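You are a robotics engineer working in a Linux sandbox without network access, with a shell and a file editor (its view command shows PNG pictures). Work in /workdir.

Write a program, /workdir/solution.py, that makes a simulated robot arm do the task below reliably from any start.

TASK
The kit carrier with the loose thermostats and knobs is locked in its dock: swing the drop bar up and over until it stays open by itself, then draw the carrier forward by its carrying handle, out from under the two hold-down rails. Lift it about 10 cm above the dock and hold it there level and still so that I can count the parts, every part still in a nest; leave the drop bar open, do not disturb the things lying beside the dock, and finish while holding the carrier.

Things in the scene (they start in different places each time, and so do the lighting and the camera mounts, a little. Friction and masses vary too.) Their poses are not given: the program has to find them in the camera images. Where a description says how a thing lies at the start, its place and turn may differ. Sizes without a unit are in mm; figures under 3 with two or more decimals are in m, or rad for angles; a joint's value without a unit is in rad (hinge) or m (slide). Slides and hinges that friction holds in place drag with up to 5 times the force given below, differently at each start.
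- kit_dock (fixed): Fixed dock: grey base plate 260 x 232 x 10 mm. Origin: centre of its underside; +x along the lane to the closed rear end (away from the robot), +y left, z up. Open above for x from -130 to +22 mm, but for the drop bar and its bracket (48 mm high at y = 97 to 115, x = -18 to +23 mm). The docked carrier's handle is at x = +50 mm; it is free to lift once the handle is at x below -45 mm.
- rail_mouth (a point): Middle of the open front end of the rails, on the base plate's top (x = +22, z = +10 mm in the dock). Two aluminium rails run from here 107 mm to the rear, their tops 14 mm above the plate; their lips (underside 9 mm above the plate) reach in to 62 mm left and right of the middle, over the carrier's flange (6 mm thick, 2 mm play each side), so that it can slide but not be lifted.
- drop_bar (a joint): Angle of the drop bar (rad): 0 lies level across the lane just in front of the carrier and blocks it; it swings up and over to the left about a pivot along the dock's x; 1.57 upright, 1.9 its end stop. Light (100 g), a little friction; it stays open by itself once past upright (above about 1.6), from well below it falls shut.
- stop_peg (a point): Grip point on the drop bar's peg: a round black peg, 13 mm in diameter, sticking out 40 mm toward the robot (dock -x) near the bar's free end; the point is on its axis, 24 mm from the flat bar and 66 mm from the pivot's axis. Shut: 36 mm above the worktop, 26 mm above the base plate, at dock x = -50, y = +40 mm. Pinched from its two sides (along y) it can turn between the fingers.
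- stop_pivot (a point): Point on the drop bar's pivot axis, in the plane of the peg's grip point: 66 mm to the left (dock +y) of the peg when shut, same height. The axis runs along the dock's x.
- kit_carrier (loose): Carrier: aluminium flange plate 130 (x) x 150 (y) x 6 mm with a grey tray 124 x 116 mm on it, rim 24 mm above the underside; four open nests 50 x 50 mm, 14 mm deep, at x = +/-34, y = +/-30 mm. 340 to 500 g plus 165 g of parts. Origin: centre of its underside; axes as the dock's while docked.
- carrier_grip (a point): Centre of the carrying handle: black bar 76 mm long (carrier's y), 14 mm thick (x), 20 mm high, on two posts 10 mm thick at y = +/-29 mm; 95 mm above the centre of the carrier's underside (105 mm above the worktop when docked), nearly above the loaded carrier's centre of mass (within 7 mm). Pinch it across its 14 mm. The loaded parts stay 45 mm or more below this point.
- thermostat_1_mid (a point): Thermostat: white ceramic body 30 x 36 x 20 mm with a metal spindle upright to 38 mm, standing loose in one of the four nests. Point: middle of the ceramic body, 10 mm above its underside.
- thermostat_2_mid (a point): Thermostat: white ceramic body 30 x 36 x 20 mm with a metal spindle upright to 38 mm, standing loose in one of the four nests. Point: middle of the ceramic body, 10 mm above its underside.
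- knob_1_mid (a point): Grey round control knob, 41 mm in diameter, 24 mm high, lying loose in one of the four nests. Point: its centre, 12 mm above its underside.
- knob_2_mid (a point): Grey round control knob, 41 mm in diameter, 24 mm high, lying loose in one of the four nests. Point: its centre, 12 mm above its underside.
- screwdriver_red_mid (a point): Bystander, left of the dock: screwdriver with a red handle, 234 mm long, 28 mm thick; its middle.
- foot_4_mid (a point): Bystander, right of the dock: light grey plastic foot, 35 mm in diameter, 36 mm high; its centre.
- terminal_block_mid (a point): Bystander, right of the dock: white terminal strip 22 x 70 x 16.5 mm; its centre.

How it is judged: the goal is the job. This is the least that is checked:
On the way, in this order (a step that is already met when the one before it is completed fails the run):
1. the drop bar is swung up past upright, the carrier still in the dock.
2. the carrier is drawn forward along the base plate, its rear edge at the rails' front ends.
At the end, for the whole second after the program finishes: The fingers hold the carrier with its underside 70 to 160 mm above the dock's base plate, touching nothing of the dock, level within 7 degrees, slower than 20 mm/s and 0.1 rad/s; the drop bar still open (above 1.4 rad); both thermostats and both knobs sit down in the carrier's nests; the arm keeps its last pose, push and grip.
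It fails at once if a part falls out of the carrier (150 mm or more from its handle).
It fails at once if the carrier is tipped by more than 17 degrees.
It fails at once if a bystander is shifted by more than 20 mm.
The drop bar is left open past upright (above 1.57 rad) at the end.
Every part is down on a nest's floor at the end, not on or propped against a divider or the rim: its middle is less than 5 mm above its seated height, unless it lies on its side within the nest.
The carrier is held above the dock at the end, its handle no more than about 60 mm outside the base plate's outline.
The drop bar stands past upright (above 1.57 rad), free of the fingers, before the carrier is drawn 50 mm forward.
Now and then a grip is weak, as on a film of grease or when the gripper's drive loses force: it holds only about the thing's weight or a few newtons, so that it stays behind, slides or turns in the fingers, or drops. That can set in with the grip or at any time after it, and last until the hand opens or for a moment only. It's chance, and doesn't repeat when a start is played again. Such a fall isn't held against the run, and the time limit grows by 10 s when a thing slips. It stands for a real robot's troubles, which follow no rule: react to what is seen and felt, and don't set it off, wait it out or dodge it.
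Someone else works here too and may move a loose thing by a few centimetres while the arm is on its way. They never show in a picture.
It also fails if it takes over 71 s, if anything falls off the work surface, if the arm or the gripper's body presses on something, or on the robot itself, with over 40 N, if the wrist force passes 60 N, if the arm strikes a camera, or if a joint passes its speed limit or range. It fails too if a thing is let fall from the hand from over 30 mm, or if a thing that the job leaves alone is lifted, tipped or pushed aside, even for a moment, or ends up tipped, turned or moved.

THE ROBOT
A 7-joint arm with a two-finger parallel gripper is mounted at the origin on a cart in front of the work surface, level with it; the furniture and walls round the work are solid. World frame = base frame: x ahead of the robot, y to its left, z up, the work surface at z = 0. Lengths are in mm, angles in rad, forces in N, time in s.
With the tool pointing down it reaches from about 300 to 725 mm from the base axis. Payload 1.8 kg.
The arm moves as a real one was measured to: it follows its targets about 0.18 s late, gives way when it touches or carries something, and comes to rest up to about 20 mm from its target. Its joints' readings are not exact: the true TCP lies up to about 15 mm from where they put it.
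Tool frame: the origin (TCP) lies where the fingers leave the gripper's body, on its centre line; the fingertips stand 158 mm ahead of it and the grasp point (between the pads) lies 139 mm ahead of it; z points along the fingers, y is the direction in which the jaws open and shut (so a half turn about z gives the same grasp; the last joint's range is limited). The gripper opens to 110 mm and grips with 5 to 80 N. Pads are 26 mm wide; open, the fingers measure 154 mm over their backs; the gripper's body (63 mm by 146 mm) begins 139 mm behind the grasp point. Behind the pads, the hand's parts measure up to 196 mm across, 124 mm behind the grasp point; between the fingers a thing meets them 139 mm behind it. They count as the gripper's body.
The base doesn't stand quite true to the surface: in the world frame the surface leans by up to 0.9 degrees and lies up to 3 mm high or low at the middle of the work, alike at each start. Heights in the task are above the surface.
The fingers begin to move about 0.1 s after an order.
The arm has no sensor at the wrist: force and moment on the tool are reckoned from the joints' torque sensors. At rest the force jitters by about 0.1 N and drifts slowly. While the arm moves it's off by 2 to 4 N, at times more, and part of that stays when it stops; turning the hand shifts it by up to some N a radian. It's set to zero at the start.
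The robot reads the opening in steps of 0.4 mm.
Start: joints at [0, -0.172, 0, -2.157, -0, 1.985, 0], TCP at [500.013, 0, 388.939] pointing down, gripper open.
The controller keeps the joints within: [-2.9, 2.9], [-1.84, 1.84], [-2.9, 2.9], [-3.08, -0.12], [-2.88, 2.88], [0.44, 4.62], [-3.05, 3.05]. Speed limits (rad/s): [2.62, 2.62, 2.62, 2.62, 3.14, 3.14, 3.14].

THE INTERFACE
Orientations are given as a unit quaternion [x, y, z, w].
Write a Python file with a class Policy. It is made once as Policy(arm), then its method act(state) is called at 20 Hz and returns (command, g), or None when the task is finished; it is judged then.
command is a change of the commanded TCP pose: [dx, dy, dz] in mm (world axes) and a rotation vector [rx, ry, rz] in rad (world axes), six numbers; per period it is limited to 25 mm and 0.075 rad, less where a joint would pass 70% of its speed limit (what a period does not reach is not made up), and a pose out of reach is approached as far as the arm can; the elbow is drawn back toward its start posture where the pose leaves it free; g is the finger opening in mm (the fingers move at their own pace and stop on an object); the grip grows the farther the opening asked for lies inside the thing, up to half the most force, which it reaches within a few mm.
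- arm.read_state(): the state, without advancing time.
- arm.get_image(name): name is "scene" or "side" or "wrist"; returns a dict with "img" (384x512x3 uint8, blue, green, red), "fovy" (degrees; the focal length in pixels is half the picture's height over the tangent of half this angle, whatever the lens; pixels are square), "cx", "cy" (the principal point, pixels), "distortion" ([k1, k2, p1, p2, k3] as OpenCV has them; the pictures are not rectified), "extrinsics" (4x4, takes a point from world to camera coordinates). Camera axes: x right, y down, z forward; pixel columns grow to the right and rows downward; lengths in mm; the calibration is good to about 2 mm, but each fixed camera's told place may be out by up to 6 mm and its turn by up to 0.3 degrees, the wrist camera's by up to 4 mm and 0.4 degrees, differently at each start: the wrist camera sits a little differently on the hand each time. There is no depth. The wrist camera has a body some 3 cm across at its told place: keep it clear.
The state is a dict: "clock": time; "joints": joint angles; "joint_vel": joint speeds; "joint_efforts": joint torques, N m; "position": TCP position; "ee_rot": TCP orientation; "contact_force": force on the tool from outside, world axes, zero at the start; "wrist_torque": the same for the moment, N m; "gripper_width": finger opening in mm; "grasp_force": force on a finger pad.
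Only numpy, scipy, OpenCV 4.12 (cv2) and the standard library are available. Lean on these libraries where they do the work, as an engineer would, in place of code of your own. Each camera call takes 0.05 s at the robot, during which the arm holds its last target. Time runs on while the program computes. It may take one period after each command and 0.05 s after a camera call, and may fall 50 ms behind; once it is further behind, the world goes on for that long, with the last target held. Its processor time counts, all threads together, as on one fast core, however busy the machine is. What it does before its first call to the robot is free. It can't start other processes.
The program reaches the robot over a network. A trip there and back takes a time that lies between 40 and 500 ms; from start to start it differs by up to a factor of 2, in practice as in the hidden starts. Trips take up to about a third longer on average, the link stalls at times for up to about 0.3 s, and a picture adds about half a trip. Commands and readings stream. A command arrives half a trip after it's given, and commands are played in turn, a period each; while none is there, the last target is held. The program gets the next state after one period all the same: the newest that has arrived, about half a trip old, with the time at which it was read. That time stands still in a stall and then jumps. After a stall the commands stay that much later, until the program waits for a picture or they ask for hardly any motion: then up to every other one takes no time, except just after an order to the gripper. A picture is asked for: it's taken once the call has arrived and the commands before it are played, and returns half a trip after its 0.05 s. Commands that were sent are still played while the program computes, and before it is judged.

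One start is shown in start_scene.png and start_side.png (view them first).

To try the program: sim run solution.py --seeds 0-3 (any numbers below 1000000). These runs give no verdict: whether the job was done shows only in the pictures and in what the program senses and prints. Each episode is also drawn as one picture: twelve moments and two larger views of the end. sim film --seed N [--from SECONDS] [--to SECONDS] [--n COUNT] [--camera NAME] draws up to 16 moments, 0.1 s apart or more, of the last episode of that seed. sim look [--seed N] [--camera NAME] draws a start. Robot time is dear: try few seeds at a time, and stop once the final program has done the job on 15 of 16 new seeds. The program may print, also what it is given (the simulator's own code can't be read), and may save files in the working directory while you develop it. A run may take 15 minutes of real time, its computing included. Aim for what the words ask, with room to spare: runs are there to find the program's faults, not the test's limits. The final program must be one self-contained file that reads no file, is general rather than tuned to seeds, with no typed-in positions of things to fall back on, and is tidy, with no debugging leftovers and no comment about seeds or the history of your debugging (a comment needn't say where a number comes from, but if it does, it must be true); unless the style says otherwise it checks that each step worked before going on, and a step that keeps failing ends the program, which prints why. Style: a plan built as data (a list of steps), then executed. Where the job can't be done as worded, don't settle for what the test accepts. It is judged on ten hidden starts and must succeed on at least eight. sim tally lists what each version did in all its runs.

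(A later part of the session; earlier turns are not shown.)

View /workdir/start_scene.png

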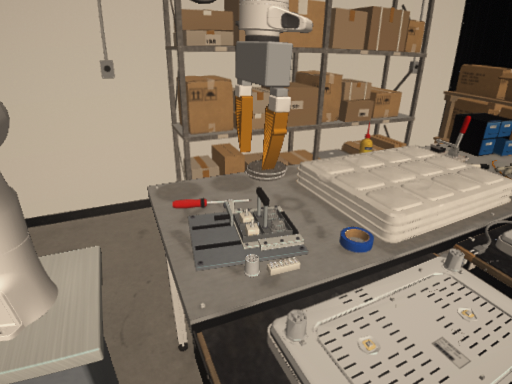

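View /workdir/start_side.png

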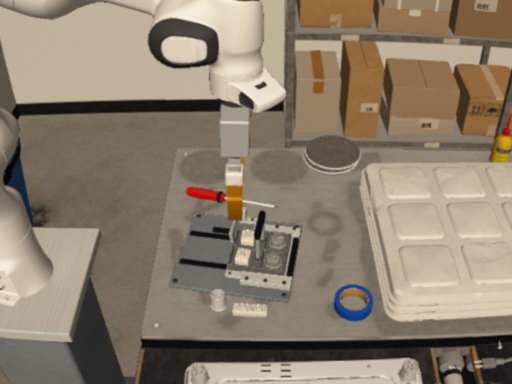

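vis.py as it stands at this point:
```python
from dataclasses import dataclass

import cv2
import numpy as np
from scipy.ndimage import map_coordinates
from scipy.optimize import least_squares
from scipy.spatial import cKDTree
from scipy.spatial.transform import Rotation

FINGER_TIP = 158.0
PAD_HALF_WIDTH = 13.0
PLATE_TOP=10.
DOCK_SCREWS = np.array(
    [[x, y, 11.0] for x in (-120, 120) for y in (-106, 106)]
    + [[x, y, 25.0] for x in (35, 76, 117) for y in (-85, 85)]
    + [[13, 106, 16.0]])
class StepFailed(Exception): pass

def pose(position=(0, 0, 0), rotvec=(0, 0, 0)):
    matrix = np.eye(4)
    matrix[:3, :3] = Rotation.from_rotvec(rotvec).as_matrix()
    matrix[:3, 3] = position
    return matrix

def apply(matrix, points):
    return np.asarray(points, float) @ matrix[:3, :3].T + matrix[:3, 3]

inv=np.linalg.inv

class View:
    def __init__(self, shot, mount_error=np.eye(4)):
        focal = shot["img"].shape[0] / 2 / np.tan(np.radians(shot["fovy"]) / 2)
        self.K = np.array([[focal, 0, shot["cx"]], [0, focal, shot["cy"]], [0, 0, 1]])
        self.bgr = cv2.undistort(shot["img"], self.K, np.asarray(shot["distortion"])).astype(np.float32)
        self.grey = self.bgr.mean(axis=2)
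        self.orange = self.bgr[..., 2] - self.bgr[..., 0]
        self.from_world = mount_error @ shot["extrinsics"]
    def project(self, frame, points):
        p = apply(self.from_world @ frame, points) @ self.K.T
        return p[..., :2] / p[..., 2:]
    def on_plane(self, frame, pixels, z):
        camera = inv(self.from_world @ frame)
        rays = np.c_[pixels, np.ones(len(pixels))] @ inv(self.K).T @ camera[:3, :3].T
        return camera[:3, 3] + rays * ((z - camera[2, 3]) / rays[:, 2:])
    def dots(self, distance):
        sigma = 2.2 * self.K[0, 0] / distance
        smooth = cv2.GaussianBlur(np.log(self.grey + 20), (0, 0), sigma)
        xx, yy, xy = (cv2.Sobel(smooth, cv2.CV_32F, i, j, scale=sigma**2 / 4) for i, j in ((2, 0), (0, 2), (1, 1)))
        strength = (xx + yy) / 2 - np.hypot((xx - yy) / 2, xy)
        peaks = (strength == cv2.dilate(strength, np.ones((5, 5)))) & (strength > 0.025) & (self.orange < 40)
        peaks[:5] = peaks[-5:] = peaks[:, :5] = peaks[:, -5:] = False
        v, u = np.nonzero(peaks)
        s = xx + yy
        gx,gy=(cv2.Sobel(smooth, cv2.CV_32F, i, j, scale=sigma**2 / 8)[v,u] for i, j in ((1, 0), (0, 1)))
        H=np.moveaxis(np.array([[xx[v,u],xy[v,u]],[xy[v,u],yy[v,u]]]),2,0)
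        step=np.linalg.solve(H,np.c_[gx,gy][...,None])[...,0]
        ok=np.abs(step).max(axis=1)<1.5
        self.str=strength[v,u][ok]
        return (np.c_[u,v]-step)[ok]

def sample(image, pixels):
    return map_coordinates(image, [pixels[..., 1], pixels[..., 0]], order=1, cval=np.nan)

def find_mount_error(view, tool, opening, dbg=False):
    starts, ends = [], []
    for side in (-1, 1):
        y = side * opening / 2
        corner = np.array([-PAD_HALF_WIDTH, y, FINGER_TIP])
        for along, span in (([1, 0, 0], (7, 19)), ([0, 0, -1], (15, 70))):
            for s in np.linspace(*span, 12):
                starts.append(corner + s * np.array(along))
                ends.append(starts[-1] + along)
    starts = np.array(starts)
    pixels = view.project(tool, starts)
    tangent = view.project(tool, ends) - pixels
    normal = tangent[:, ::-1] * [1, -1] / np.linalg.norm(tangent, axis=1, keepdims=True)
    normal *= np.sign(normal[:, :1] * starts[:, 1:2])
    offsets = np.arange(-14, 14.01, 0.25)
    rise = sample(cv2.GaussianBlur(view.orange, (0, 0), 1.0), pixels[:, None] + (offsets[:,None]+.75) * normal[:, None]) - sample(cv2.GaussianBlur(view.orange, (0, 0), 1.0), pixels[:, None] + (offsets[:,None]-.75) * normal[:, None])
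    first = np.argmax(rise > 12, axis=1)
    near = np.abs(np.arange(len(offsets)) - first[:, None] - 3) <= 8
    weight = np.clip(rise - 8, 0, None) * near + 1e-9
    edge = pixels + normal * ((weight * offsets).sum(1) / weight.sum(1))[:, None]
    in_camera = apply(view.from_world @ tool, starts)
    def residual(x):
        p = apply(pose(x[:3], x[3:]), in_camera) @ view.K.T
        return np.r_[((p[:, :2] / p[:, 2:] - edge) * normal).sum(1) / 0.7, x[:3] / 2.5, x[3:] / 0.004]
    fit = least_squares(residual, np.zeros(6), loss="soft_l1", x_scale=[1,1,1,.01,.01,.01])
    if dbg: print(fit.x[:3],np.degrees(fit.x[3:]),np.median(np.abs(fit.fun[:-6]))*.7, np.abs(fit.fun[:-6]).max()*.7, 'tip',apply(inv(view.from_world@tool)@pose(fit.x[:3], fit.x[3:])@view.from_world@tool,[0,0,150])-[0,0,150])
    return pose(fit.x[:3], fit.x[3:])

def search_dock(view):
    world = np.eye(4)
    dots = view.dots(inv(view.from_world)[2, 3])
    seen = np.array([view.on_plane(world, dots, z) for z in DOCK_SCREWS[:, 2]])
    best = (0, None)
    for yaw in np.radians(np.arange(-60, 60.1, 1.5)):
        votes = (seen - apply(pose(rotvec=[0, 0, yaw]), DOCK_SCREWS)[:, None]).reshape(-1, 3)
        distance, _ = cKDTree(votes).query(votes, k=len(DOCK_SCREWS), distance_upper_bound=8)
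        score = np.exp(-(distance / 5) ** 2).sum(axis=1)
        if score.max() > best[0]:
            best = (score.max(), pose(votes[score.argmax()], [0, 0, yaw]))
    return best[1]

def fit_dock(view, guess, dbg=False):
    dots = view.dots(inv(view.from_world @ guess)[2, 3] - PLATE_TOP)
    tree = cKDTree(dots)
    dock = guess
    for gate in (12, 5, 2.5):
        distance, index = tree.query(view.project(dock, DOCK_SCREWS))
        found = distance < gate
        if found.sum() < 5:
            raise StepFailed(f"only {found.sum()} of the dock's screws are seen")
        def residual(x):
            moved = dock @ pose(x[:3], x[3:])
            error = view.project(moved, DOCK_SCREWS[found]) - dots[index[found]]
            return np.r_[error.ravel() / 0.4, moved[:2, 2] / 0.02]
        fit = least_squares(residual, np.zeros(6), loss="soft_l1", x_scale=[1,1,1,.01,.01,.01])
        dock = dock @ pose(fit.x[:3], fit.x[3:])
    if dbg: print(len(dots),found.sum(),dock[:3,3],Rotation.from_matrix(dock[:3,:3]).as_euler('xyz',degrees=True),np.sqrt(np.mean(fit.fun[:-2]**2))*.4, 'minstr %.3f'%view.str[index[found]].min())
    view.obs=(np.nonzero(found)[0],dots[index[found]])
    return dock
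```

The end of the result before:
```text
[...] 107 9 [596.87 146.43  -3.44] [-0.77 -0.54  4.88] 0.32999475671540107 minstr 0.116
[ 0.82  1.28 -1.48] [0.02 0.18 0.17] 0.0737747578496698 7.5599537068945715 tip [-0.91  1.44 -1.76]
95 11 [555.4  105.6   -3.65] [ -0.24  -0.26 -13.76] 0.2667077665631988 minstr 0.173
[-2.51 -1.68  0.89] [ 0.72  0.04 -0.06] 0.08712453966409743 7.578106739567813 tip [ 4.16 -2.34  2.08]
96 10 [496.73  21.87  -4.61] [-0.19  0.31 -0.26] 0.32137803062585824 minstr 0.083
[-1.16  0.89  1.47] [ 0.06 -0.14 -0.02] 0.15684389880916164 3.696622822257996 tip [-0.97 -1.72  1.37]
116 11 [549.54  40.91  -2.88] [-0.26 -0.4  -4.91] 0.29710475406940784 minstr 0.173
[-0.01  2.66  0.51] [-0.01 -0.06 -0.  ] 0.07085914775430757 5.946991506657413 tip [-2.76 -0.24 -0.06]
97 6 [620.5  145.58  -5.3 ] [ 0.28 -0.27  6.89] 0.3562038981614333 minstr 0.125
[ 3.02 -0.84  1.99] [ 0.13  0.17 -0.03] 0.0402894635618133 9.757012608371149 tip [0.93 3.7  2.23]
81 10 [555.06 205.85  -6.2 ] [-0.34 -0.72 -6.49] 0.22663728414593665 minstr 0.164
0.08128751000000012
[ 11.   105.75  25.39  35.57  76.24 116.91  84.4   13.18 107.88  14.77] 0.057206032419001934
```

```bash
cd /workdir; python3 - <<'E'
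import re
s=open('vis.py').read()
s=s.replace("[[x, y, 11.0] for x in (-120, 120) for y in (-106, 106)]","[[x, y, 11.0] for x in (-118, 118) for y in (-104, 104)]").replace("25.0] for x in (35, 76, 117) for y in (-85, 85)]","25.1] for x in (35, 75, 115) for y in (-83, 83)]").replace("[[13, 106, 16.0]]","[[13, 106, 14.7]]")
open('vis.py','w').write(s)
s=open('t1.py').read().split('def model')[0].replace(',True)',')')
s+='''
def edge(v,d,p,dirn,along):
    t=np.arange(-5,5.01,.1); a=np.arange(-15,15.1,1)
    P=np.array(p,float)+t[:,None,None]*np.array(dirn)+a[None,:,None]*np.array(along)
    px=v.project(d,P)
    if not np.nanmax(sample(v.orange,px))<35: return np.nan
    g=np.abs(np.gradient(sample(v.grey,px).mean(1))); w=np.clip(g-g.max()*.5,0,None); return (w*t).sum()/w.sum()
rows=[]
for v,d in views:
    c=inv(v.from_world@d)[:3,3]
    rows.append([*c,edge(v,d,[-60,-37,10],[0,1,0],[1,0,0]),edge(v,d,[-60,-53,10],[0,1,0],[1,0,0]),edge(v,d,[-60,-116,10],[0,1,0],[1,0,0]),edge(v,d,[70,116,10],[0,1,0],[1,0,0]),edge(v,d,[-130,-80,10],[1,0,0],[0,1,0]),*d[:3,3]])
rows=np.array(rows);print(rows)
m=(rows[:,3]+rows[:,4])/2; ok=np.isfinite(m); print(np.polyfit(((rows[:,1]+45)/(rows[:,2]-10))[ok],m[ok],1))
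v,d=views[6]
X,Y=np.meshgrid(np.arange(140,-140,-.25),np.arange(140,-140,-.25),indexing='ij')
px=v.project(d,np.stack([X,Y,X*0+10],-1)).astype(np.float32)
o=cv2.remap(v.bgr,px[...,0],px[...,1],cv2.INTER_CUBIC).clip(0,255).astype(np.uint8)
cv2.rectangle(o,(96,40),(1024,1080),(0,0,255),1)
for P in [[[50+i*7,j*38,105] for i,j in((1,1),(1,-1),(-1,-1),(-1,1))],[[x,40+j*6.5,36] for x,j in((-26,1),(-26,-1),(-66,-1),(-66,1))]]:
    q=v.on_plane(d,v.project(d,P),10)[:,:2]; cv2.polylines(o,[np.int32((140-q[:,::-1])*4)],True,(0,255,0),1)
cv2.imwrite('pics/r.png',o)
'''
open('t2.py','w').write(s)
E
python3 t2.py
```

View /workdir/pics/r.png

```text
0.08038141000000021
[[ -62.92  -82.72  440.46   -0.23   -0.16   -0.51   -1.57    0.14  618.24  111.18    4.55]
 [   2.49 -100.24  443.28   -0.28   -0.22   -0.73   -1.49    0.44  618.44  110.68    4.51]
 [ -24.06  -95.43  354.8    -0.29   -0.27   -0.32   -1.75    0.66  617.53  113.43    4.7 ]
 [-117.69  -72.18  366.34   -0.28   -0.16   -0.3    -1.72   -0.09  616.84  119.25    6.58]
 [  11.72  -36.57  439.58   -0.14    0.02    0.51   -1.79    1.34  579.49   56.8     4.73]
 [  75.61  -15.83  442.61   -0.08    0.17    0.54   -1.78    1.66  579.63   56.45    4.68]
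 [  50.36  -25.07  354.31   -0.08    0.11    0.6    -2.24    1.67  578.94   58.67    4.89]
 [ -41.16  -55.6   365.78   -0.24   -0.06    0.61   -1.61    1.38  578.48   64.37    6.29]
 [  21.78  -74.78  444.4    -0.26   -0.1    -0.66   -1.66    0.73  573.88   94.97    3.34]
 [  10.59  -81.11  442.93   -0.33   -0.28   -0.71   -1.43    0.92  575.93  100.58    3.59]
 [  80.95 -175.01  438.55   -0.42   -0.39     nan   -2.75     nan  511.44  200.48    2.3 ]
 [  46.43  -89.49  440.61   -0.21   -0.16   -0.8    -1.51    1.64  546.23  112.36    2.96]
 [ -43.12 -116.07  441.43   -0.01   -0.14   -0.75   -1.84   -0.37  600.99  139.55    3.21]
 [  10.94 -113.65  440.52   -0.23   -0.3    -0.91   -1.85    0.24  550.75  131.46    3.41]
 [  91.57  -48.32  442.79   -0.26   -0.06   -0.24   -1.06    1.32  500.72   82.37    3.4 ]
 [  49.53  -51.17  442.52   -0.18    0.09    0.04   -1.38    0.93  547.75   80.76    3.58]
 [  83.09 -106.74  438.59     nan     nan   -0.95   -1.14     nan  516.69  139.35    2.95]
 [  44.53  -89.71  438.83   -0.2    -0.14   -0.75   -1.06    0.87  549.01  114.15    3.94]
 [ -61.16 -125.79  440.27   -0.32   -0.4    -0.96   -1.45   -0.02  614.53  154.99    4.79]
 [  53.51 -120.93  439.1    -0.3    -0.38   -0.91   -1.78     nan  558.31  145.27    3.09]
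 [  52.41    9.09  439.08   -0.08   -0.06   -0.14   -0.29    1.24  525.9    12.88    4.1 ]
 [  78.9   -24.11  438.56   -0.17    0.01    0.36   -0.91    1.29  497.96   49.7     3.61]
 [ 104.69 -162.89  438.15   -0.26   -0.33     nan   -1.59     nan  522.43  202.33    2.27]
 [  45.78  -55.5   440.55   -0.13   -0.1    -0.39   -0.63    1.1   551.97   81.54    4.39]
 [  30.13  -38.15  439.37   -0.16   -0.43    1.47   -0.94    1.59  545.17   56.37    4.59]
 [ 131.29 -197.58  440.     -0.36   -0.48     nan   -3.14     nan  500.23  241.11    1.14]
 [ -26.96 -123.87  442.61   -0.28   -0.3    -0.86   -1.56   -0.04  596.18  144.12    3.92]
 [  42.16  -77.92  437.97   -0.22   -0.05   -0.12   -1.72    1.07  555.42  103.92    4.4 ]
 [  73.83   -5.39  442.07   -0.41   -0.03    0.28   -0.41    1.65  497.88   21.67    3.78]
 [  32.19  -21.55  440.29   -0.15    0.09   -0.22   -0.28    0.88  549.69   40.42    5.23]
 [ -53.22 -117.27  441.83   -0.09   -0.26   -1.01   -1.87   -0.54  619.1   142.87    3.48]
 [  44.32 -178.71  442.73   -0.32   -0.47   -1.55   -1.38     nan  554.97  202.05    2.42]]
[ 0.79 -0.13]
```

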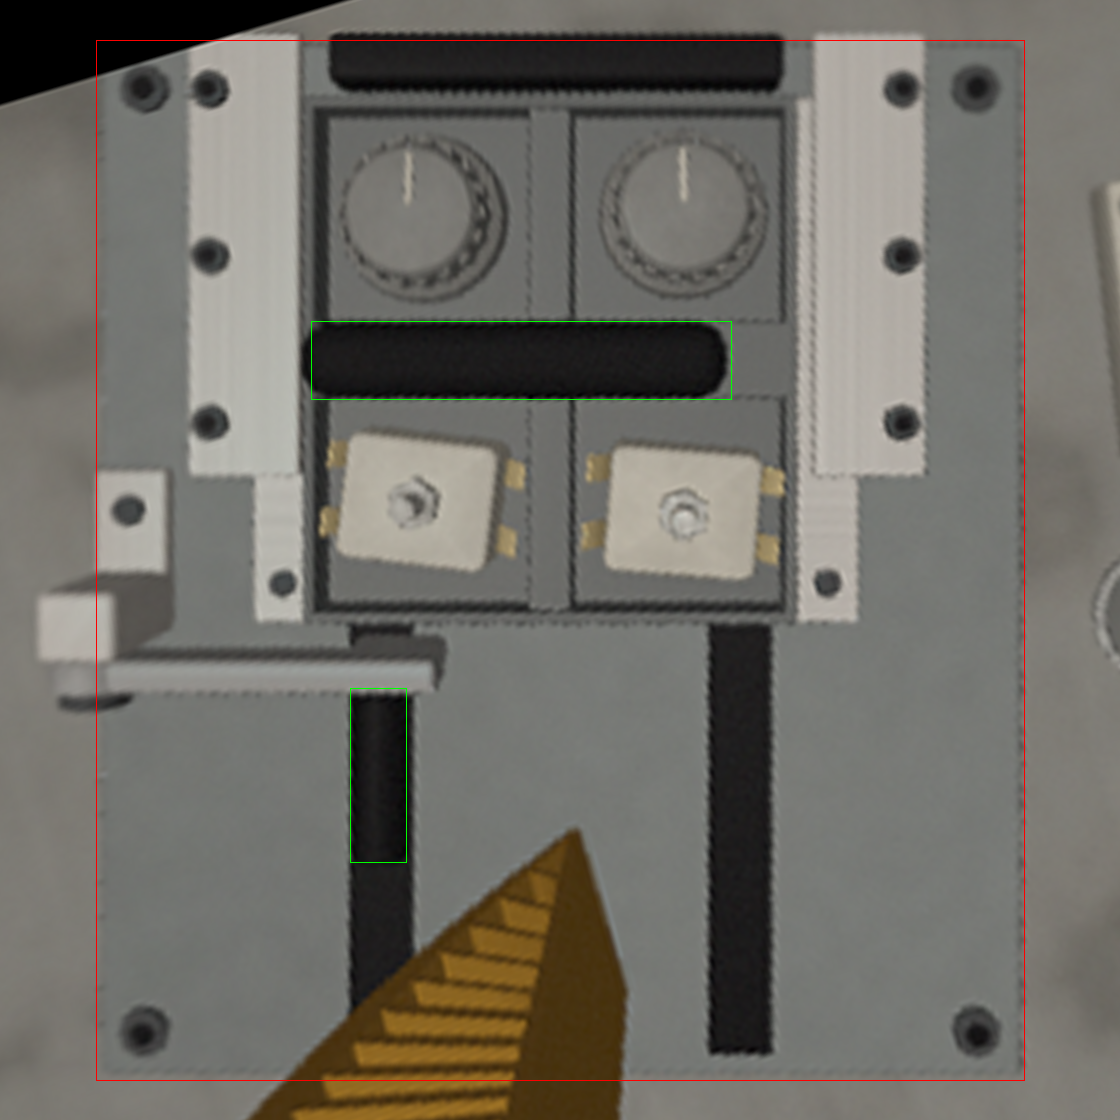

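```bash
cd /workdir; cat > solution.py <<'E'
"""Open the dock's drop bar, draw the kit carrier out of its rails and hold it up.

All places are measured with the wrist camera, which is first calibrated on the
fingertips.  The job is the list PLAN near the end of the file; Policy executes it.
Lengths are in mm, angles in rad, forces in N, poses are 4x4 matrices.
"""
from collections import Counter
from dataclasses import dataclass
from typing import Callable

import cv2
import numpy as np
from numpy.linalg import inv, norm
from scipy.ndimage import map_coordinates
from scipy.optimize import least_squares
from scipy.spatial import cKDTree
from scipy.spatial.transform import Rotation

cv2.setNumThreads(1)

# The robot.  "Hand" is the tool frame moved out to the grasp point.
PERIOD = 0.05
RESPONSE_TIME = 0.45            # from a command to the reading that shows it
GRASP_POINT = 139.0             # ahead of the TCP
FINGERTIP = 19.0                # ahead of the grasp point
PAD_HALF_WIDTH = 13.0
WIDE_OPEN = 110.0
FORCE_LIMIT = 25.0

# The dock, in its own frame.  Screw heads were measured in wrist pictures.
PLATE_TOP = 10.0
DOCK_SCREWS = np.array(
    [[x, y, 12.0] for x in (-118, 118) for y in (-104, 104)]
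    + [[x, y, 26.0] for x in (35, 75, 115) for y in (-83, 83)]
    + [[13, 106, 15.7]])
PIVOT = np.array([-50.0, 106.0, 36.0])
PEG_ARM = 66.0
PEG_DIAMETER = 13.0
BAR_STOP = 1.9
HANDLE_DOCKED_X = 50.0
HANDLE_Z = 105.0

# The carrier, relative to the middle of its handle.
HANDLE_LENGTH = 76.0
HANDLE_THICKNESS = 14.0
FLANGE_SCREWS = np.array([[x, 67.5, -88.0] for x in (-56, 56)])

# The job.
BAR_VIEWPOINT = (-50.0, 90.0, 150.0)
PEG_OPENING = 44.0
PEG_GRIP = 12.0
PEG_BELOW_GRASP_POINT = 3.0
BAR_RELEASE_ANGLE = 1.85
BAR_OPEN_ANGLE = 1.68
HANDLE_VIEW_Z = 170.0
HANDLE_OPENING = 100.0
HANDLE_ABOVE_GRASP_POINT = 8.0
HANDLE_DRAWN_X = -62.0
HANDLE_CLEAR_X = -52.0
TRIAL_LIFT = 18.0
LIFT = 100.0
SLIP_LIMIT = 4.0
MAX_TRIES = 4


class StepFailed(Exception):
    """A step of the plan did not do what it should; the text says why."""


def require(condition, complaint):
    if not condition:
        raise StepFailed(complaint)


# ---------------------------------------------------------------- geometry

def pose(position=(0, 0, 0), rotvec=(0, 0, 0)):
    matrix = np.eye(4)
    matrix[:3, :3] = Rotation.from_rotvec(rotvec).as_matrix()
    matrix[:3, 3] = position
    return matrix


def transform(matrix, points):
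    return np.asarray(points, float) @ matrix[:3, :3].T + matrix[:3, 3]


def difference(to, start):
    """Shift and rotation vector, in world axes, that take one pose to another."""
    turn = Rotation.from_matrix(to[:3, :3] @ start[:3, :3].T)
    return np.r_[to[:3, 3] - start[:3, 3], turn.as_rotvec()]


def displaced(start, change):
    """The reverse of difference()."""
    return pose(start[:3, 3] + change[:3], change[3:]) @ pose(-start[:3, 3]) @ start


def hand_down(position, yaw=0.0):
    return pose(position, [0, 0, yaw]) @ pose(rotvec=[np.pi, 0, 0])


def peg_position(angle):
    return PIVOT + PEG_ARM * np.array([0, -np.cos(angle), np.sin(angle)])


# ---------------------------------------------------------------- vision

class View:
    """A rectified wrist picture together with the pose it was taken from."""

    def __init__(self, shot, mount_error):
        focal = shot["img"].shape[0] / 2 / np.tan(np.radians(shot["fovy"]) / 2)
        self.K = np.array([[focal, 0, shot["cx"]], [0, focal, shot["cy"]], [0, 0, 1]])
        bgr = cv2.undistort(shot["img"], self.K, np.asarray(shot["distortion"])).astype(np.float32)
        self.brightness = np.log(bgr.mean(axis=2) + 20)
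        self.orange = bgr[..., 2] - bgr[..., 0]
        self.from_world = mount_error @ shot["extrinsics"]

    def project(self, frame, points):
        """Pixels of points given in a frame."""
        image = transform(self.from_world @ frame, points) @ self.K.T
        return image[..., :2] / image[..., 2:]

    def on_plane(self, frame, pixels, z):
        """Where the pixels' rays meet the plane at height z of a frame."""
        camera = inv(self.from_world @ frame)
        rays = np.c_[pixels, np.ones(len(pixels))] @ inv(self.K).T @ camera[:3, :3].T
        return camera[:3, 3] + rays * (z - camera[2, 3]) / rays[:, 2:]

    def screw_heads(self, frame, z):
        """Sub-pixel centres of dark dots as big as a screw head at height z of a frame."""
        sigma = 2.2 * self.K[0, 0] / (inv(self.from_world @ frame)[2, 3] - z)
        smooth = cv2.GaussianBlur(self.brightness, (0, 0), sigma)
        x, y = (cv2.Sobel(smooth, -1, *order) / 8 for order in ((1, 0), (0, 1)))
        xx, xy, yy = (cv2.Sobel(smooth, -1, *order) / 4 for order in ((2, 0), (1, 1), (0, 2)))
        roundness = sigma**2 * ((xx + yy) / 2 - np.hypot((xx - yy) / 2, xy))
        peak = roundness == cv2.dilate(roundness, np.ones((5, 5)))
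        at = np.nonzero(peak & (roundness > 0.03) & (self.orange < 40))
        hessian = np.array([[xx[at], xy[at]], [xy[at], yy[at]]]).T
        offset = np.linalg.solve(hessian, np.c_[x[at], y[at]][..., None])[..., 0]
        return (np.c_[at[1], at[0]] - offset)[norm(offset, axis=1) < 2]


def sample(image, pixels):
    return map_coordinates(image, [pixels[..., 1], pixels[..., 0]], order=1, mode="nearest")


def fit_small_motion(residual):
    """The small rigid motion that best nulls residual(shift and rotation vector)."""
    fit = least_squares(residual, np.zeros(6), loss="soft_l1", x_scale=[1] * 3 + [0.01] * 3)
    return pose(fit.x[:3], fit.x[3:]), fit.fun


def find_mount_error(view, hand, opening):
    """The correction of the camera's told pose that fits the fingers' inner edges."""
    points, directions = [], []
    for y in (-opening / 2, opening / 2):
        for direction, span in (([1, 0, 0], (7, 19)), ([0, 0, -1], (15, 70))):
            points += [[-PAD_HALF_WIDTH, y, FINGERTIP] + s * np.array(direction)
                       for s in np.linspace(*span, 12)]
            directions += [direction] * 12
    points = np.array(points)
    pixels = view.project(hand, points)
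    tangent = view.project(hand, points + directions) - pixels
    inward = tangent[:, ::-1] * [1, -1] / norm(tangent, axis=1, keepdims=True)
    inward *= np.sign(inward[:, :1] * points[:, 1:2])

    offsets = np.arange(-14, 14, 0.25)
    profiles = sample(cv2.GaussianBlur(view.orange, (0, 0), 1.0),
                      pixels[:, None] + offsets[:, None] * inward[:, None])
    rise, offsets = profiles[:, 6:] - profiles[:, :-6], offsets[3:-3]
    first_rise = offsets[np.argmax(rise > 12, axis=1)]
    weight = np.clip(rise - 8, 1e-9, None) * (np.abs(offsets - first_rise[:, None] - 0.75) <= 2)
    edges = pixels + inward * (weight @ offsets / weight.sum(axis=1))[:, None]

    def residual(x):
        corrected = inv(view.from_world) @ pose(x[:3], x[3:]) @ view.from_world @ hand
        error = ((view.project(corrected, points) - edges) * inward).sum(axis=1)
        return np.r_[error / 0.7, x[:3] / 2.5, x[3:] / 0.004]

    correction, errors = fit_small_motion(residual)
    require(np.median(np.abs(errors[:-6])) < 1, "the fingers' edges are not seen clearly")
    return correction


def search_dock(view):
    """Rough pose of the dock: every dark dot votes as each of its screws."""
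    world = np.eye(4)
    dots = view.screw_heads(world, PLATE_TOP)
    require(len(dots) >= 5, "no screws are seen")
    seen = np.array([view.on_plane(world, dots, z) for z in DOCK_SCREWS[:, 2]])
    candidates = []
    for yaw in np.radians(np.arange(-60, 61, 1.5)):
        votes = (seen - transform(pose(rotvec=[0, 0, yaw]), DOCK_SCREWS)[:, None]).reshape(-1, 3)
        distance, _ = cKDTree(votes).query(votes, k=len(DOCK_SCREWS), distance_upper_bound=8)
        support = np.exp(-(distance / 5) ** 2).sum(axis=1)
        candidates.append((support.max(), pose(votes[support.argmax()], [0, 0, yaw])))
    return max(candidates, key=lambda candidate: candidate[0])[1]


def fit_dock(view, dock):
    """Pose of the dock, refined from a rough one by its screws."""
    dots = view.screw_heads(dock, PLATE_TOP)
    require(len(dots) >= 5, "no screws are seen")
    for gate in (12, 4, 1.5):
        distance, nearest = cKDTree(dots).query(view.project(dock, DOCK_SCREWS))
        found = distance < gate
        require(found.sum() >= 5, f"only {found.sum()} of the dock's screws are seen")

        def residual(x):
            moved = dock @ pose(x[:3], x[3:])
            error = view.project(moved, DOCK_SCREWS[found]) - dots[nearest[found]]
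            return np.r_[error.ravel() / 0.25, moved[:2, 2] / 0.02]

        dock = dock @ fit_small_motion(residual)[0]
    return dock


def find_bar_angle(view, dock):
    """Angle of the raised drop bar by its black peg; 0 if the peg is not seen raised."""
    angles = np.arange(0.9, BAR_STOP + 0.1, 0.02)
    pegs = np.array([peg_position(angle) for angle in angles])[:, None]

    def brightness(xs, y):
        points = pegs + [[x, y, 0] for x in xs]
        return sample(view.brightness, view.project(dock, points)).mean(axis=1)

    length = np.linspace(-10, 16, 10)
    peg = np.mean([brightness(length, y) for y in (-5, -2, 2, 5)], axis=0)
    around = [brightness(length, -10), brightness(length, 10), brightness([-23, -26], 0)]
    seen = np.min(around, axis=0) - peg > 0.15
    contrast = np.mean(around[:2], axis=0) - peg
    return angles[np.argmax(contrast * seen)] if seen.any() else 0.0


def find_handle(view, dock, x_range):
    """Pose in the dock of the handle of the carrier standing on the plate."""
    step, half_size = 0.5, (26, 46)

    def grid(x_from, x_to, y_reach):
        return np.meshgrid(np.arange(x_from, x_to + step / 2, step),
                           np.arange(-y_reach, y_reach + step / 2, step), indexing="ij")

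    x, y = grid(x_range[0] - half_size[0], x_range[1] + half_size[0], 40 + half_size[1])
    plane = np.stack([x, y, np.full_like(x, HANDLE_Z)], axis=-1)
    top_view = sample(view.brightness, view.project(dock, plane))
    top_view = np.minimum(top_view, np.percentile(top_view, 40))

    u, v = grid(-half_size[0], half_size[0], half_size[1])
    radius = HANDLE_THICKNESS / 2
    matches = []
    for yaw in np.radians(np.arange(-24, 25)):
        across, along = u * np.cos(yaw) + v * np.sin(yaw), v * np.cos(yaw) - u * np.sin(yaw)
        past_end = np.clip(np.abs(along) - (HANDLE_LENGTH / 2 - radius), 0, None)
        outside = np.hypot(across, past_end) - radius
        template = np.clip(outside, -1, 1) * (outside < 6)
        score = cv2.matchTemplate(top_view, template.astype(np.float32), cv2.TM_CCOEFF)
        i, j = np.unravel_index(score.argmax(), score.shape)
        matches.append((score[i, j] / np.sum(outside < 0),
                        pose([x[i, j] + half_size[0], y[i, j] + half_size[1], HANDLE_Z], [0, 0, yaw])))
    contrast, handle = max(matches, key=lambda match: match[0])
    require(contrast > 0.15, "the carrier's handle is not seen")
    return handle


def find_carrier_slip(view, handle):
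    """How far the flange lies from where it would with the handle at this world pose."""
    z = FLANGE_SCREWS[0, 2]
    dots = view.screw_heads(handle, z)
    distance, nearest = cKDTree(dots).query(view.project(handle, FLANGE_SCREWS))
    require(distance.max() < 12, "the carrier is not where the fingers should have it")
    seen = view.on_plane(handle, dots[nearest], z)
    camera = inv(view.from_world @ handle)[:3, 3]
    scale = norm(FLANGE_SCREWS[0] - FLANGE_SCREWS[1]) / norm(seen[0] - seen[1])
    return (camera + scale * (seen - camera) - FLANGE_SCREWS).mean(axis=0)


# ---------------------------------------------------------------- motion

class Hand:
    """Moves the grasp point.  Methods that take time are generators of commands."""

    def __init__(self, state):
        self.state = state
        self.opening = WIDE_OPEN
        self.held_width = None          # width of what the fingers should be holding
        self.goal = self.measured()
        self.commanded = self.measured()
        self.trim = np.zeros(6)         # added to the goal against sag and friction

    def measured(self):
        turn = Rotation.from_quat(self.state["ee_rot"]).as_rotvec()
        return pose(self.state["position"], turn) @ pose([0, 0, GRASP_POINT])

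    def is_holding(self):
        return (abs(self.state["gripper_width"] - self.held_width) < 3.5
                and self.state["grasp_force"] > 1.5)

    def is_still(self):
        return np.abs(self.state["joint_vel"]).max() < 0.012

    def tick(self, guarded=True):
        """One period toward the goal, watching the grip and the force on the tool."""
        aim, to_tcp = displaced(self.goal, self.trim), pose([0, 0, -GRASP_POINT])
        command = difference(aim @ to_tcp, self.commanded @ to_tcp)
        self.commanded = aim
        yield command, self.opening
        if guarded:
            force = norm(self.state["contact_force"])
            require(force < FORCE_LIMIT, f"the hand met a force of {force:.0f} N")
            require(self.held_width is None or self.is_holding(), "the grip was lost")

    def wait(self, seconds, guarded=True):
        end = self.state["clock"] + seconds
        while self.state["clock"] < end:
            yield from self.tick(guarded)

    def follow(self, path, seconds, guarded=True):
        """Run smoothly along path(0..1)."""
        for t in np.linspace(0, 1, int(np.ceil(seconds / PERIOD)) + 1)[1:]:
            self.goal = path((1 - np.cos(np.pi * t)) / 2)
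            yield from self.tick(guarded)

    def move(self, goal, speed=130.0, guarded=True):
        start = self.goal
        change = difference(goal, start)
        seconds = max(norm(change[:3]) / speed, norm(change[3:]) / 0.8, 0.5)
        yield from self.follow(lambda s: displaced(start, s * change), seconds, guarded)

    def rest(self, guarded=True):
        yield from self.wait(RESPONSE_TIME, guarded)
        end = self.state["clock"] + 1.5
        while not self.is_still() and self.state["clock"] < end:
            yield from self.tick(guarded)

    def settle(self, tolerance=1.5):
        """Trim the command until the arm's readings agree with the goal."""
        yield from self.wait(RESPONSE_TIME)
        end = self.state["clock"] + 3.0
        while self.state["clock"] < end:
            error = difference(self.goal, self.measured())
            if norm(error[:3]) < tolerance and norm(error[3:]) < 0.02:
                break
            clock = self.state["clock"]
            yield from self.tick()
            if self.state["clock"] > clock:
                self.trim += 1.5 * PERIOD * error
        yield from self.rest()

    def miss(self):
        return norm(difference(self.goal, self.measured())[:3])

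    def pinch(self, width, opening):
        """Close on a thing of this width by asking for a smaller opening."""
        self.opening = opening
        end = self.state["clock"] + 3.0
        while self.state["gripper_width"] > width + 2 and self.state["clock"] < end:
            yield from self.tick()
        yield from self.wait(0.4)
        self.held_width = width
        require(self.is_holding(), f"the fingers closed to {self.state['gripper_width']:.1f} mm "
                                   f"with {self.state['grasp_force']:.1f} N")

    def open(self, opening):
        self.held_width, self.opening = None, opening
        end = self.state["clock"] + 2.5
        while self.state["gripper_width"] < opening - 3 and self.state["clock"] < end:
            yield from self.tick(guarded=False)


# ---------------------------------------------------------------- the steps

class Job:
    """The steps, and what they have found out.  A step raises StepFailed if it did not work."""

    def __init__(self, arm, state):
        self.arm = arm
        self.hand = Hand(state)
        self.mount_error = np.eye(4)
        self.dock = None                # in the world
        self.bar_angle = 0.0
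        self.handle = pose([HANDLE_DOCKED_X, 0, HANDLE_Z])      # in the dock
        self.handle_in_hand = None

    def look(self):
        view = View(self.arm.get_image("wrist"), self.mount_error)
        self.hand.state = self.arm.read_state()
        return view

    def look_at_dock(self):
        view = self.look()
        self.dock = fit_dock(view, self.dock)
        return view

    def hand_in_dock(self):
        return inv(self.dock) @ self.hand.measured()

    def at_peg(self, angle, above=0.0):
        return self.dock @ hand_down(peg_position(angle) + [0, 0, PEG_BELOW_GRASP_POINT + above])

    def at_handle(self, handle, above=0.0):
        """Jaws across the handle, the camera on the drop bar's side."""
        return self.dock @ handle @ hand_down([0, 0, above - HANDLE_ABOVE_GRASP_POINT], np.pi / 2)

    def calibrate_camera(self):
        yield from self.hand.wait(0.1)
        view = self.look()
        correction = find_mount_error(view, self.hand.measured(), self.hand.state["gripper_width"])
        self.mount_error = correction @ self.mount_error

    def find_dock(self):
        yield from self.hand.wait(0.1)
        view = self.look()
        self.dock = fit_dock(view, search_dock(view))

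    def shift_viewpoint(self):
        yield from self.hand.move(pose([35, 35, 20]) @ self.hand.goal)
        yield from self.hand.rest()

    def inspect_bar(self):
        self.hand.opening = WIDE_OPEN
        yield from self.hand.move(self.dock @ hand_down(BAR_VIEWPOINT))
        yield from self.hand.rest()
        self.bar_angle = find_bar_angle(self.look_at_dock(), self.dock)

    def grip_peg(self):
        self.hand.opening = PEG_OPENING
        yield from self.hand.move(self.at_peg(self.bar_angle, above=35))
        yield from self.hand.settle(tolerance=3)
        yield from self.hand.move(self.at_peg(self.bar_angle), speed=45)
        yield from self.hand.settle()
        require(self.hand.miss() < 5, f"the hand stays {self.hand.miss():.0f} mm from the peg")
        yield from self.hand.pinch(PEG_DIAMETER, PEG_GRIP)

    def swing_bar(self):
        start, sweep = self.bar_angle, BAR_RELEASE_ANGLE - self.bar_angle
        yield from self.hand.follow(lambda s: self.at_peg(start + s * sweep), 0.8 + 1.5 * abs(sweep))
        yield from self.hand.rest()

    def let_go_of_peg(self):
        yield from self.hand.open(PEG_OPENING)
        yield from self.rise_to(BAR_VIEWPOINT[2])

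    def rise_to(self, z):
        height = z - (inv(self.dock) @ self.hand.goal)[2, 3]
        yield from self.hand.move(pose(self.dock[:3, 2] * height) @ self.hand.goal, guarded=False)

    def check_bar_open(self):
        yield from self.inspect_bar()
        require(self.bar_angle > BAR_OPEN_ANGLE, f"the drop bar stands at {self.bar_angle:.2f} rad")

    def find_carrier(self):
        self.hand.opening = HANDLE_OPENING
        x = max(self.handle[0, 3], -30)
        yield from self.hand.move(self.dock @ hand_down([x, 0, HANDLE_VIEW_Z], np.pi / 2))
        yield from self.hand.rest()
        self.handle = find_handle(self.look_at_dock(), self.dock, (-110, HANDLE_DOCKED_X + 10))

    def grip_handle(self):
        yield from self.hand.move(self.at_handle(self.handle, above=45))
        yield from self.hand.move(self.at_handle(self.handle), speed=60)
        for _ in range(3):
            yield from self.hand.settle()
            x = self.handle[0, 3]
            self.handle = find_handle(self.look_at_dock(), self.dock, (x - 40, x + 40))
            miss = difference(self.at_handle(self.handle), self.hand.measured())
            if norm(miss[:3]) < 3 and norm(miss[3:]) < 0.05:
                break
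            yield from self.hand.move(self.at_handle(self.handle), speed=40)
        else:
            raise StepFailed(f"the hand stays {norm(miss[:3]):.0f} mm from the handle")
        yield from self.hand.pinch(HANDLE_THICKNESS, 0.0)

    def draw_carrier(self):
        drawn = pose([HANDLE_DRAWN_X, 0, HANDLE_Z])
        yield from self.hand.move(self.at_handle(drawn), speed=40)
        yield from self.hand.rest()
        view = self.look_at_dock()
        self.handle = inv(self.dock) @ self.hand.measured() @ inv(inv(self.dock) @ self.at_handle(np.eye(4)))
        self.handle[:3, :3] = np.eye(3)
        self.handle[:3, 3] += find_carrier_slip(view, self.dock @ self.handle)
        require(self.handle[0, 3] < HANDLE_CLEAR_X, "the carrier is not clear of the rails")
        self.handle_in_hand = inv(self.hand.measured()) @ self.dock @ self.handle

    def lift_carrier(self, height):
        yield from self.hand.move(self.at_handle(pose([HANDLE_DRAWN_X, 0, HANDLE_Z]), above=height), speed=50)
        yield from self.hand.rest()
        self.check_seat()

    def check_seat(self):
        view = self.look()
        slip = norm(find_carrier_slip(view, self.hand.measured() @ self.handle_in_hand))
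        require(slip < SLIP_LIMIT, f"the carrier has slipped by {slip:.0f} mm")

    def hold_carrier(self):
        yield from self.hand.settle(tolerance=4)
        self.check_seat()
        yield from self.hand.wait(0.1)

    def put_carrier_down(self):
        yield from self.rise_to(HANDLE_Z - HANDLE_ABOVE_GRASP_POINT)
        yield from self.hand.rest(guarded=False)
        yield from self.hand.open(HANDLE_OPENING)
        yield from self.rise_to(HANDLE_VIEW_Z)


@dataclass(frozen=True)
class Step:
    name: str
    action: Callable
    arguments: tuple = ()
    recovery: Callable = None       # what to do first if the step fails
    resume_at: str = None           # where to go on after that; by default the step itself


BAR_AGAIN = dict(recovery=Job.let_go_of_peg, resume_at="inspect the drop bar")
CARRIER_AGAIN = dict(recovery=Job.put_carrier_down, resume_at="find the carrier")

PLAN = [
    Step("calibrate the camera", Job.calibrate_camera, recovery=Job.shift_viewpoint),
    Step("find the dock", Job.find_dock, recovery=Job.shift_viewpoint),
    Step("inspect the drop bar", Job.inspect_bar, resume_at="find the dock"),
    Step("grip the peg", Job.grip_peg, **BAR_AGAIN),
    Step("swing the bar over", Job.swing_bar, **BAR_AGAIN),
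    Step("let go of the peg", Job.let_go_of_peg),
    Step("check that the bar stays open", Job.check_bar_open, resume_at="grip the peg"),
    Step("find the carrier", Job.find_carrier),
    Step("grip the handle", Job.grip_handle, **CARRIER_AGAIN),
    Step("draw the carrier out", Job.draw_carrier, **CARRIER_AGAIN),
    Step("take the carrier's weight", Job.lift_carrier, (TRIAL_LIFT,), **CARRIER_AGAIN),
    Step("lift the carrier", Job.lift_carrier, (LIFT,), **CARRIER_AGAIN),
    Step("hold it level and still", Job.hold_carrier, **CARRIER_AGAIN),
]


class Policy:
    def __init__(self, arm):
        self.job = Job(arm, arm.read_state())
        self.commands = self.execute(PLAN)

    def act(self, state):
        self.job.hand.state = state
        return next(self.commands, None)

    def execute(self, plan):
        names = [step.name for step in plan]
        failures = Counter()
        index = 0
        while index < len(plan):
            step = plan[index]
            try:
                yield from step.action(self.job, *step.arguments)
                index += 1
            except StepFailed as failure:
                print(f"{self.job.hand.state['clock']:.1f} s: '{step.name}' failed: {failure}")
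                failures[step.name] += 1
                if step.recovery:
                    yield from step.recovery(self.job)
                if failures[step.name] >= MAX_TRIES:
                    print(f"Giving up: '{step.name}' failed {MAX_TRIES} times.")
                    return
                index = names.index(step.resume_at or step.name)
        print("Done.")
E
cat > hooks.py <<'E'

# ======== development hooks
import pickle, time, os, traceback
np.set_printoptions(precision=2,suppress=True,linewidth=170)
_P=Policy; _J=[None]; LOG=[]; SHOTS=[]; CUR=['']
def _wrap(name,fmt):
    f=globals()[name]
    def g(*a,**k):
        t=time.process_time(); r=f(*a,**k); print('    ',name,fmt(r),'(%.2fs)'%(time.process_time()-t)); return r
    globals()[name]=g
_pp=lambda T:'%s %s'%(T[:3,3],Rotation.from_matrix(T[:3,:3]).as_euler('xyz',degrees=True))
for _n in ('fit_dock','find_handle'): _wrap(_n,_pp)
for _n in ('find_bar_angle','find_carrier_slip'):
    if _n in globals(): _wrap(_n,lambda r:np.round(r,2))
class _Arm:
    def __init__(s,a): s.a=a
    def read_state(s): return s.a.read_state()
    def get_image(s,n):
        im=s.a.get_image(n); j=_J[0]; SHOTS.append((CUR[0],im,s.a.read_state(),j.mount_error,j.dock)); return im
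def _logged(step):
    def act(job,*a):
        CUR[0]=step.name
        yield from step.action(job,*a)
        h=job.hand; st=h.state
        print('%.1f %s | err'%(st['clock'],step.name),difference(h.measured(),h.goal)*[1,1,1,57,57,57],'trim',h.trim*[1,1,1,57,57,57],'F',st['contact_force'],'w %.1f f %.1f'%(st['gripper_width'],st['grasp_force']))
    import dataclasses
    return dataclasses.replace(step,action=act)
PLAN=[_logged(s) for s in PLAN]
SAB=None
class Policy(_P):
    def __init__(s,arm):
        super().__init__(_Arm(arm)); _J[0]=s.job
    def act(s,state):
        try: c=super().act(state)
        except Exception: traceback.print_exc(); print(traceback.format_exc()); c=None
        if c is not None and SAB: c=SAB(s,state,c)
        h=s.job.hand; LOG.append((CUR[0],state,c,h.goal,h.measured(),s.job.dock,h.trim.copy()))
        if c is None:
            n='/workdir/data/run_%d.pkl'%(time.time()*1000%1e9); pickle.dump((LOG,SHOTS),open(n,'wb')); print(n)
        return c
E
cat solution.py hooks.py > dev.py; sim run dev.py --seeds 0
```

```text
seed 0: ran (34.88 s, 0.25 s of it while the program computed)
  peaks (forces smoothed over 0.04 s; joint_speed as a share of its limit): {'wrist_N': 10.21, 'joint_speed': 0.45}
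  printed:
    0.3 calibrate the camera | err [ 0. -0. -0.  0. -0.  0.] trim [0. 0. 0. 0. 0. 0.] F [ 0.01 -0.15 -0.02] w 110.0 f 0.0
         fit_dock [579.43  56.93   3.82] [ -0.21  -1.   -17.23] (0.01s)
    0.6 find the dock | err [ 0. -0.  0.  0. -0.  0.] trim [0. 0. 0. 0. 0. 0.] F [-0.07 -0.38 -0.06] w 110.0 f 0.0
         fit_dock [580.59  61.     5.68] [  0.13  -1.19 -17.02] (0.01s)
         find_bar_angle 0.0 (0.00s)
    4.2 inspect the drop bar | err [-5.98 -2.35 -1.48 -0.05  0.44  0.79] trim [0. 0. 0. 0. 0. 0.] F [ 1.33 -0.08 -1.53] w 110.0 f 0.0
    10.2 grip the peg | err [ 0.22  1.28 -0.02  0.05 -0.18  0.09] trim [ 2.8   1.28 -1.97  0.87 -0.32  0.55] F [2.17 0.37 1.26] w 12.1 f 1.9
    14.2 swing the bar over | err [ 1.52 -3.5   2.25  0.68 -1.4   1.57] trim [ 2.8   1.28 -1.97  0.87 -0.32  0.55] F [-0.85 -0.06  3.01] w 12.1 f 2.0
    15.1 let go of the peg | err [  7.15  -1.4  -37.75   0.59  -1.13   1.63] trim [ 2.8   1.28 -1.97  0.87 -0.32  0.55] F [ 0.49 -0.06 -0.63] w 43.8 f 0.0
         fit_dock [580.59  61.24   5.59] [  0.18  -1.23 -17.01] (0.01s)
         find_bar_angle 1.78 (0.00s)
    16.3 check that the bar stays open | err [12.    0.7  -5.77  0.   -0.92 -0.07] trim [ 2.8   1.28 -1.97  0.87 -0.32  0.55] F [ 0.73  1.36 -0.65] w 110.0 f 0.0
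         fit_dock [579.1   58.23   3.79] [ -0.35  -0.97 -17.11] (0.01s)
         find_handle [ 50.5   0.5 105. ] [0. 0. 0.] (0.08s)
    18.9 find the carrier | err [ 2.    0.26 -4.25  0.65 -1.15 -0.16] trim [ 2.8   1.28 -1.97  0.87 -0.32  0.55] F [-9.28 -4.05 -0.71] w 100.2 f 0.0
         fit_dock [578.7   59.84   3.74] [ -0.28  -0.93 -16.98] (0.01s)
         find_handle [ 50.   1. 105.] [0. 0. 0.] (0.07s)
    24.3 grip the handle | err [-0.19  0.3   0.1   0.09 -0.02  0.79] trim [-2.12 -3.84  4.68 -1.31 -1.19  0.19] F [-8.55 -2.95 -1.37] w 12.1 f 22.7
         fit_dock [578.88  61.87   4.65] [  0.    -0.91 -16.89] (0.01s)
         find_carrier_slip [-0.37  0.87 -5.9 ] (0.01s)
    27.8 draw the carrier out | err [ 2.05 -3.1   1.22 -0.24 -0.04  0.83] trim [-2.12 -3.84  4.68 -1.31 -1.19  0.19] F [-7.32 -3.59 -1.65] w 12.1 f 22.7
         find_carrier_slip [ 0.08 -0.63 -2.26] (0.01s)
    28.9 take the carrier's weight | err [  1.83  -2.6  -12.74  -0.46  -0.44   0.97] trim [-2.12 -3.84  4.68 -1.31 -1.19  0.19] F [-7.54 -3.28 -7.73] w 11.3 f 40.0
         find_carrier_slip [ 0.11 -0.64 -2.27] (0.00s)
    31.3 lift the carrier | err [ -2.22  -3.82 -14.65  -0.72  -0.51   0.93] trim [-2.12 -3.84  4.68 -1.31 -1.19  0.19] F [-8.61 -4.46 -7.15] w 11.3 f 40.0
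         find_carrier_slip [-0.01 -0.69 -2.35] (0.01s)
    33.5 hold it level and still | err [ 1.04 -1.3   0.55 -0.37 -0.1   0.13] trim [ 0.22  1.73 20.66 -0.19 -0.66 -1.05] F [-10.62  -3.92  -5.71] w 11.3 f 40.0
    Done.
    /workdir/data/run_214123352.pkl
seed 0 drawn, picture: /workdir/pics/film_3_0.png
1 run
```

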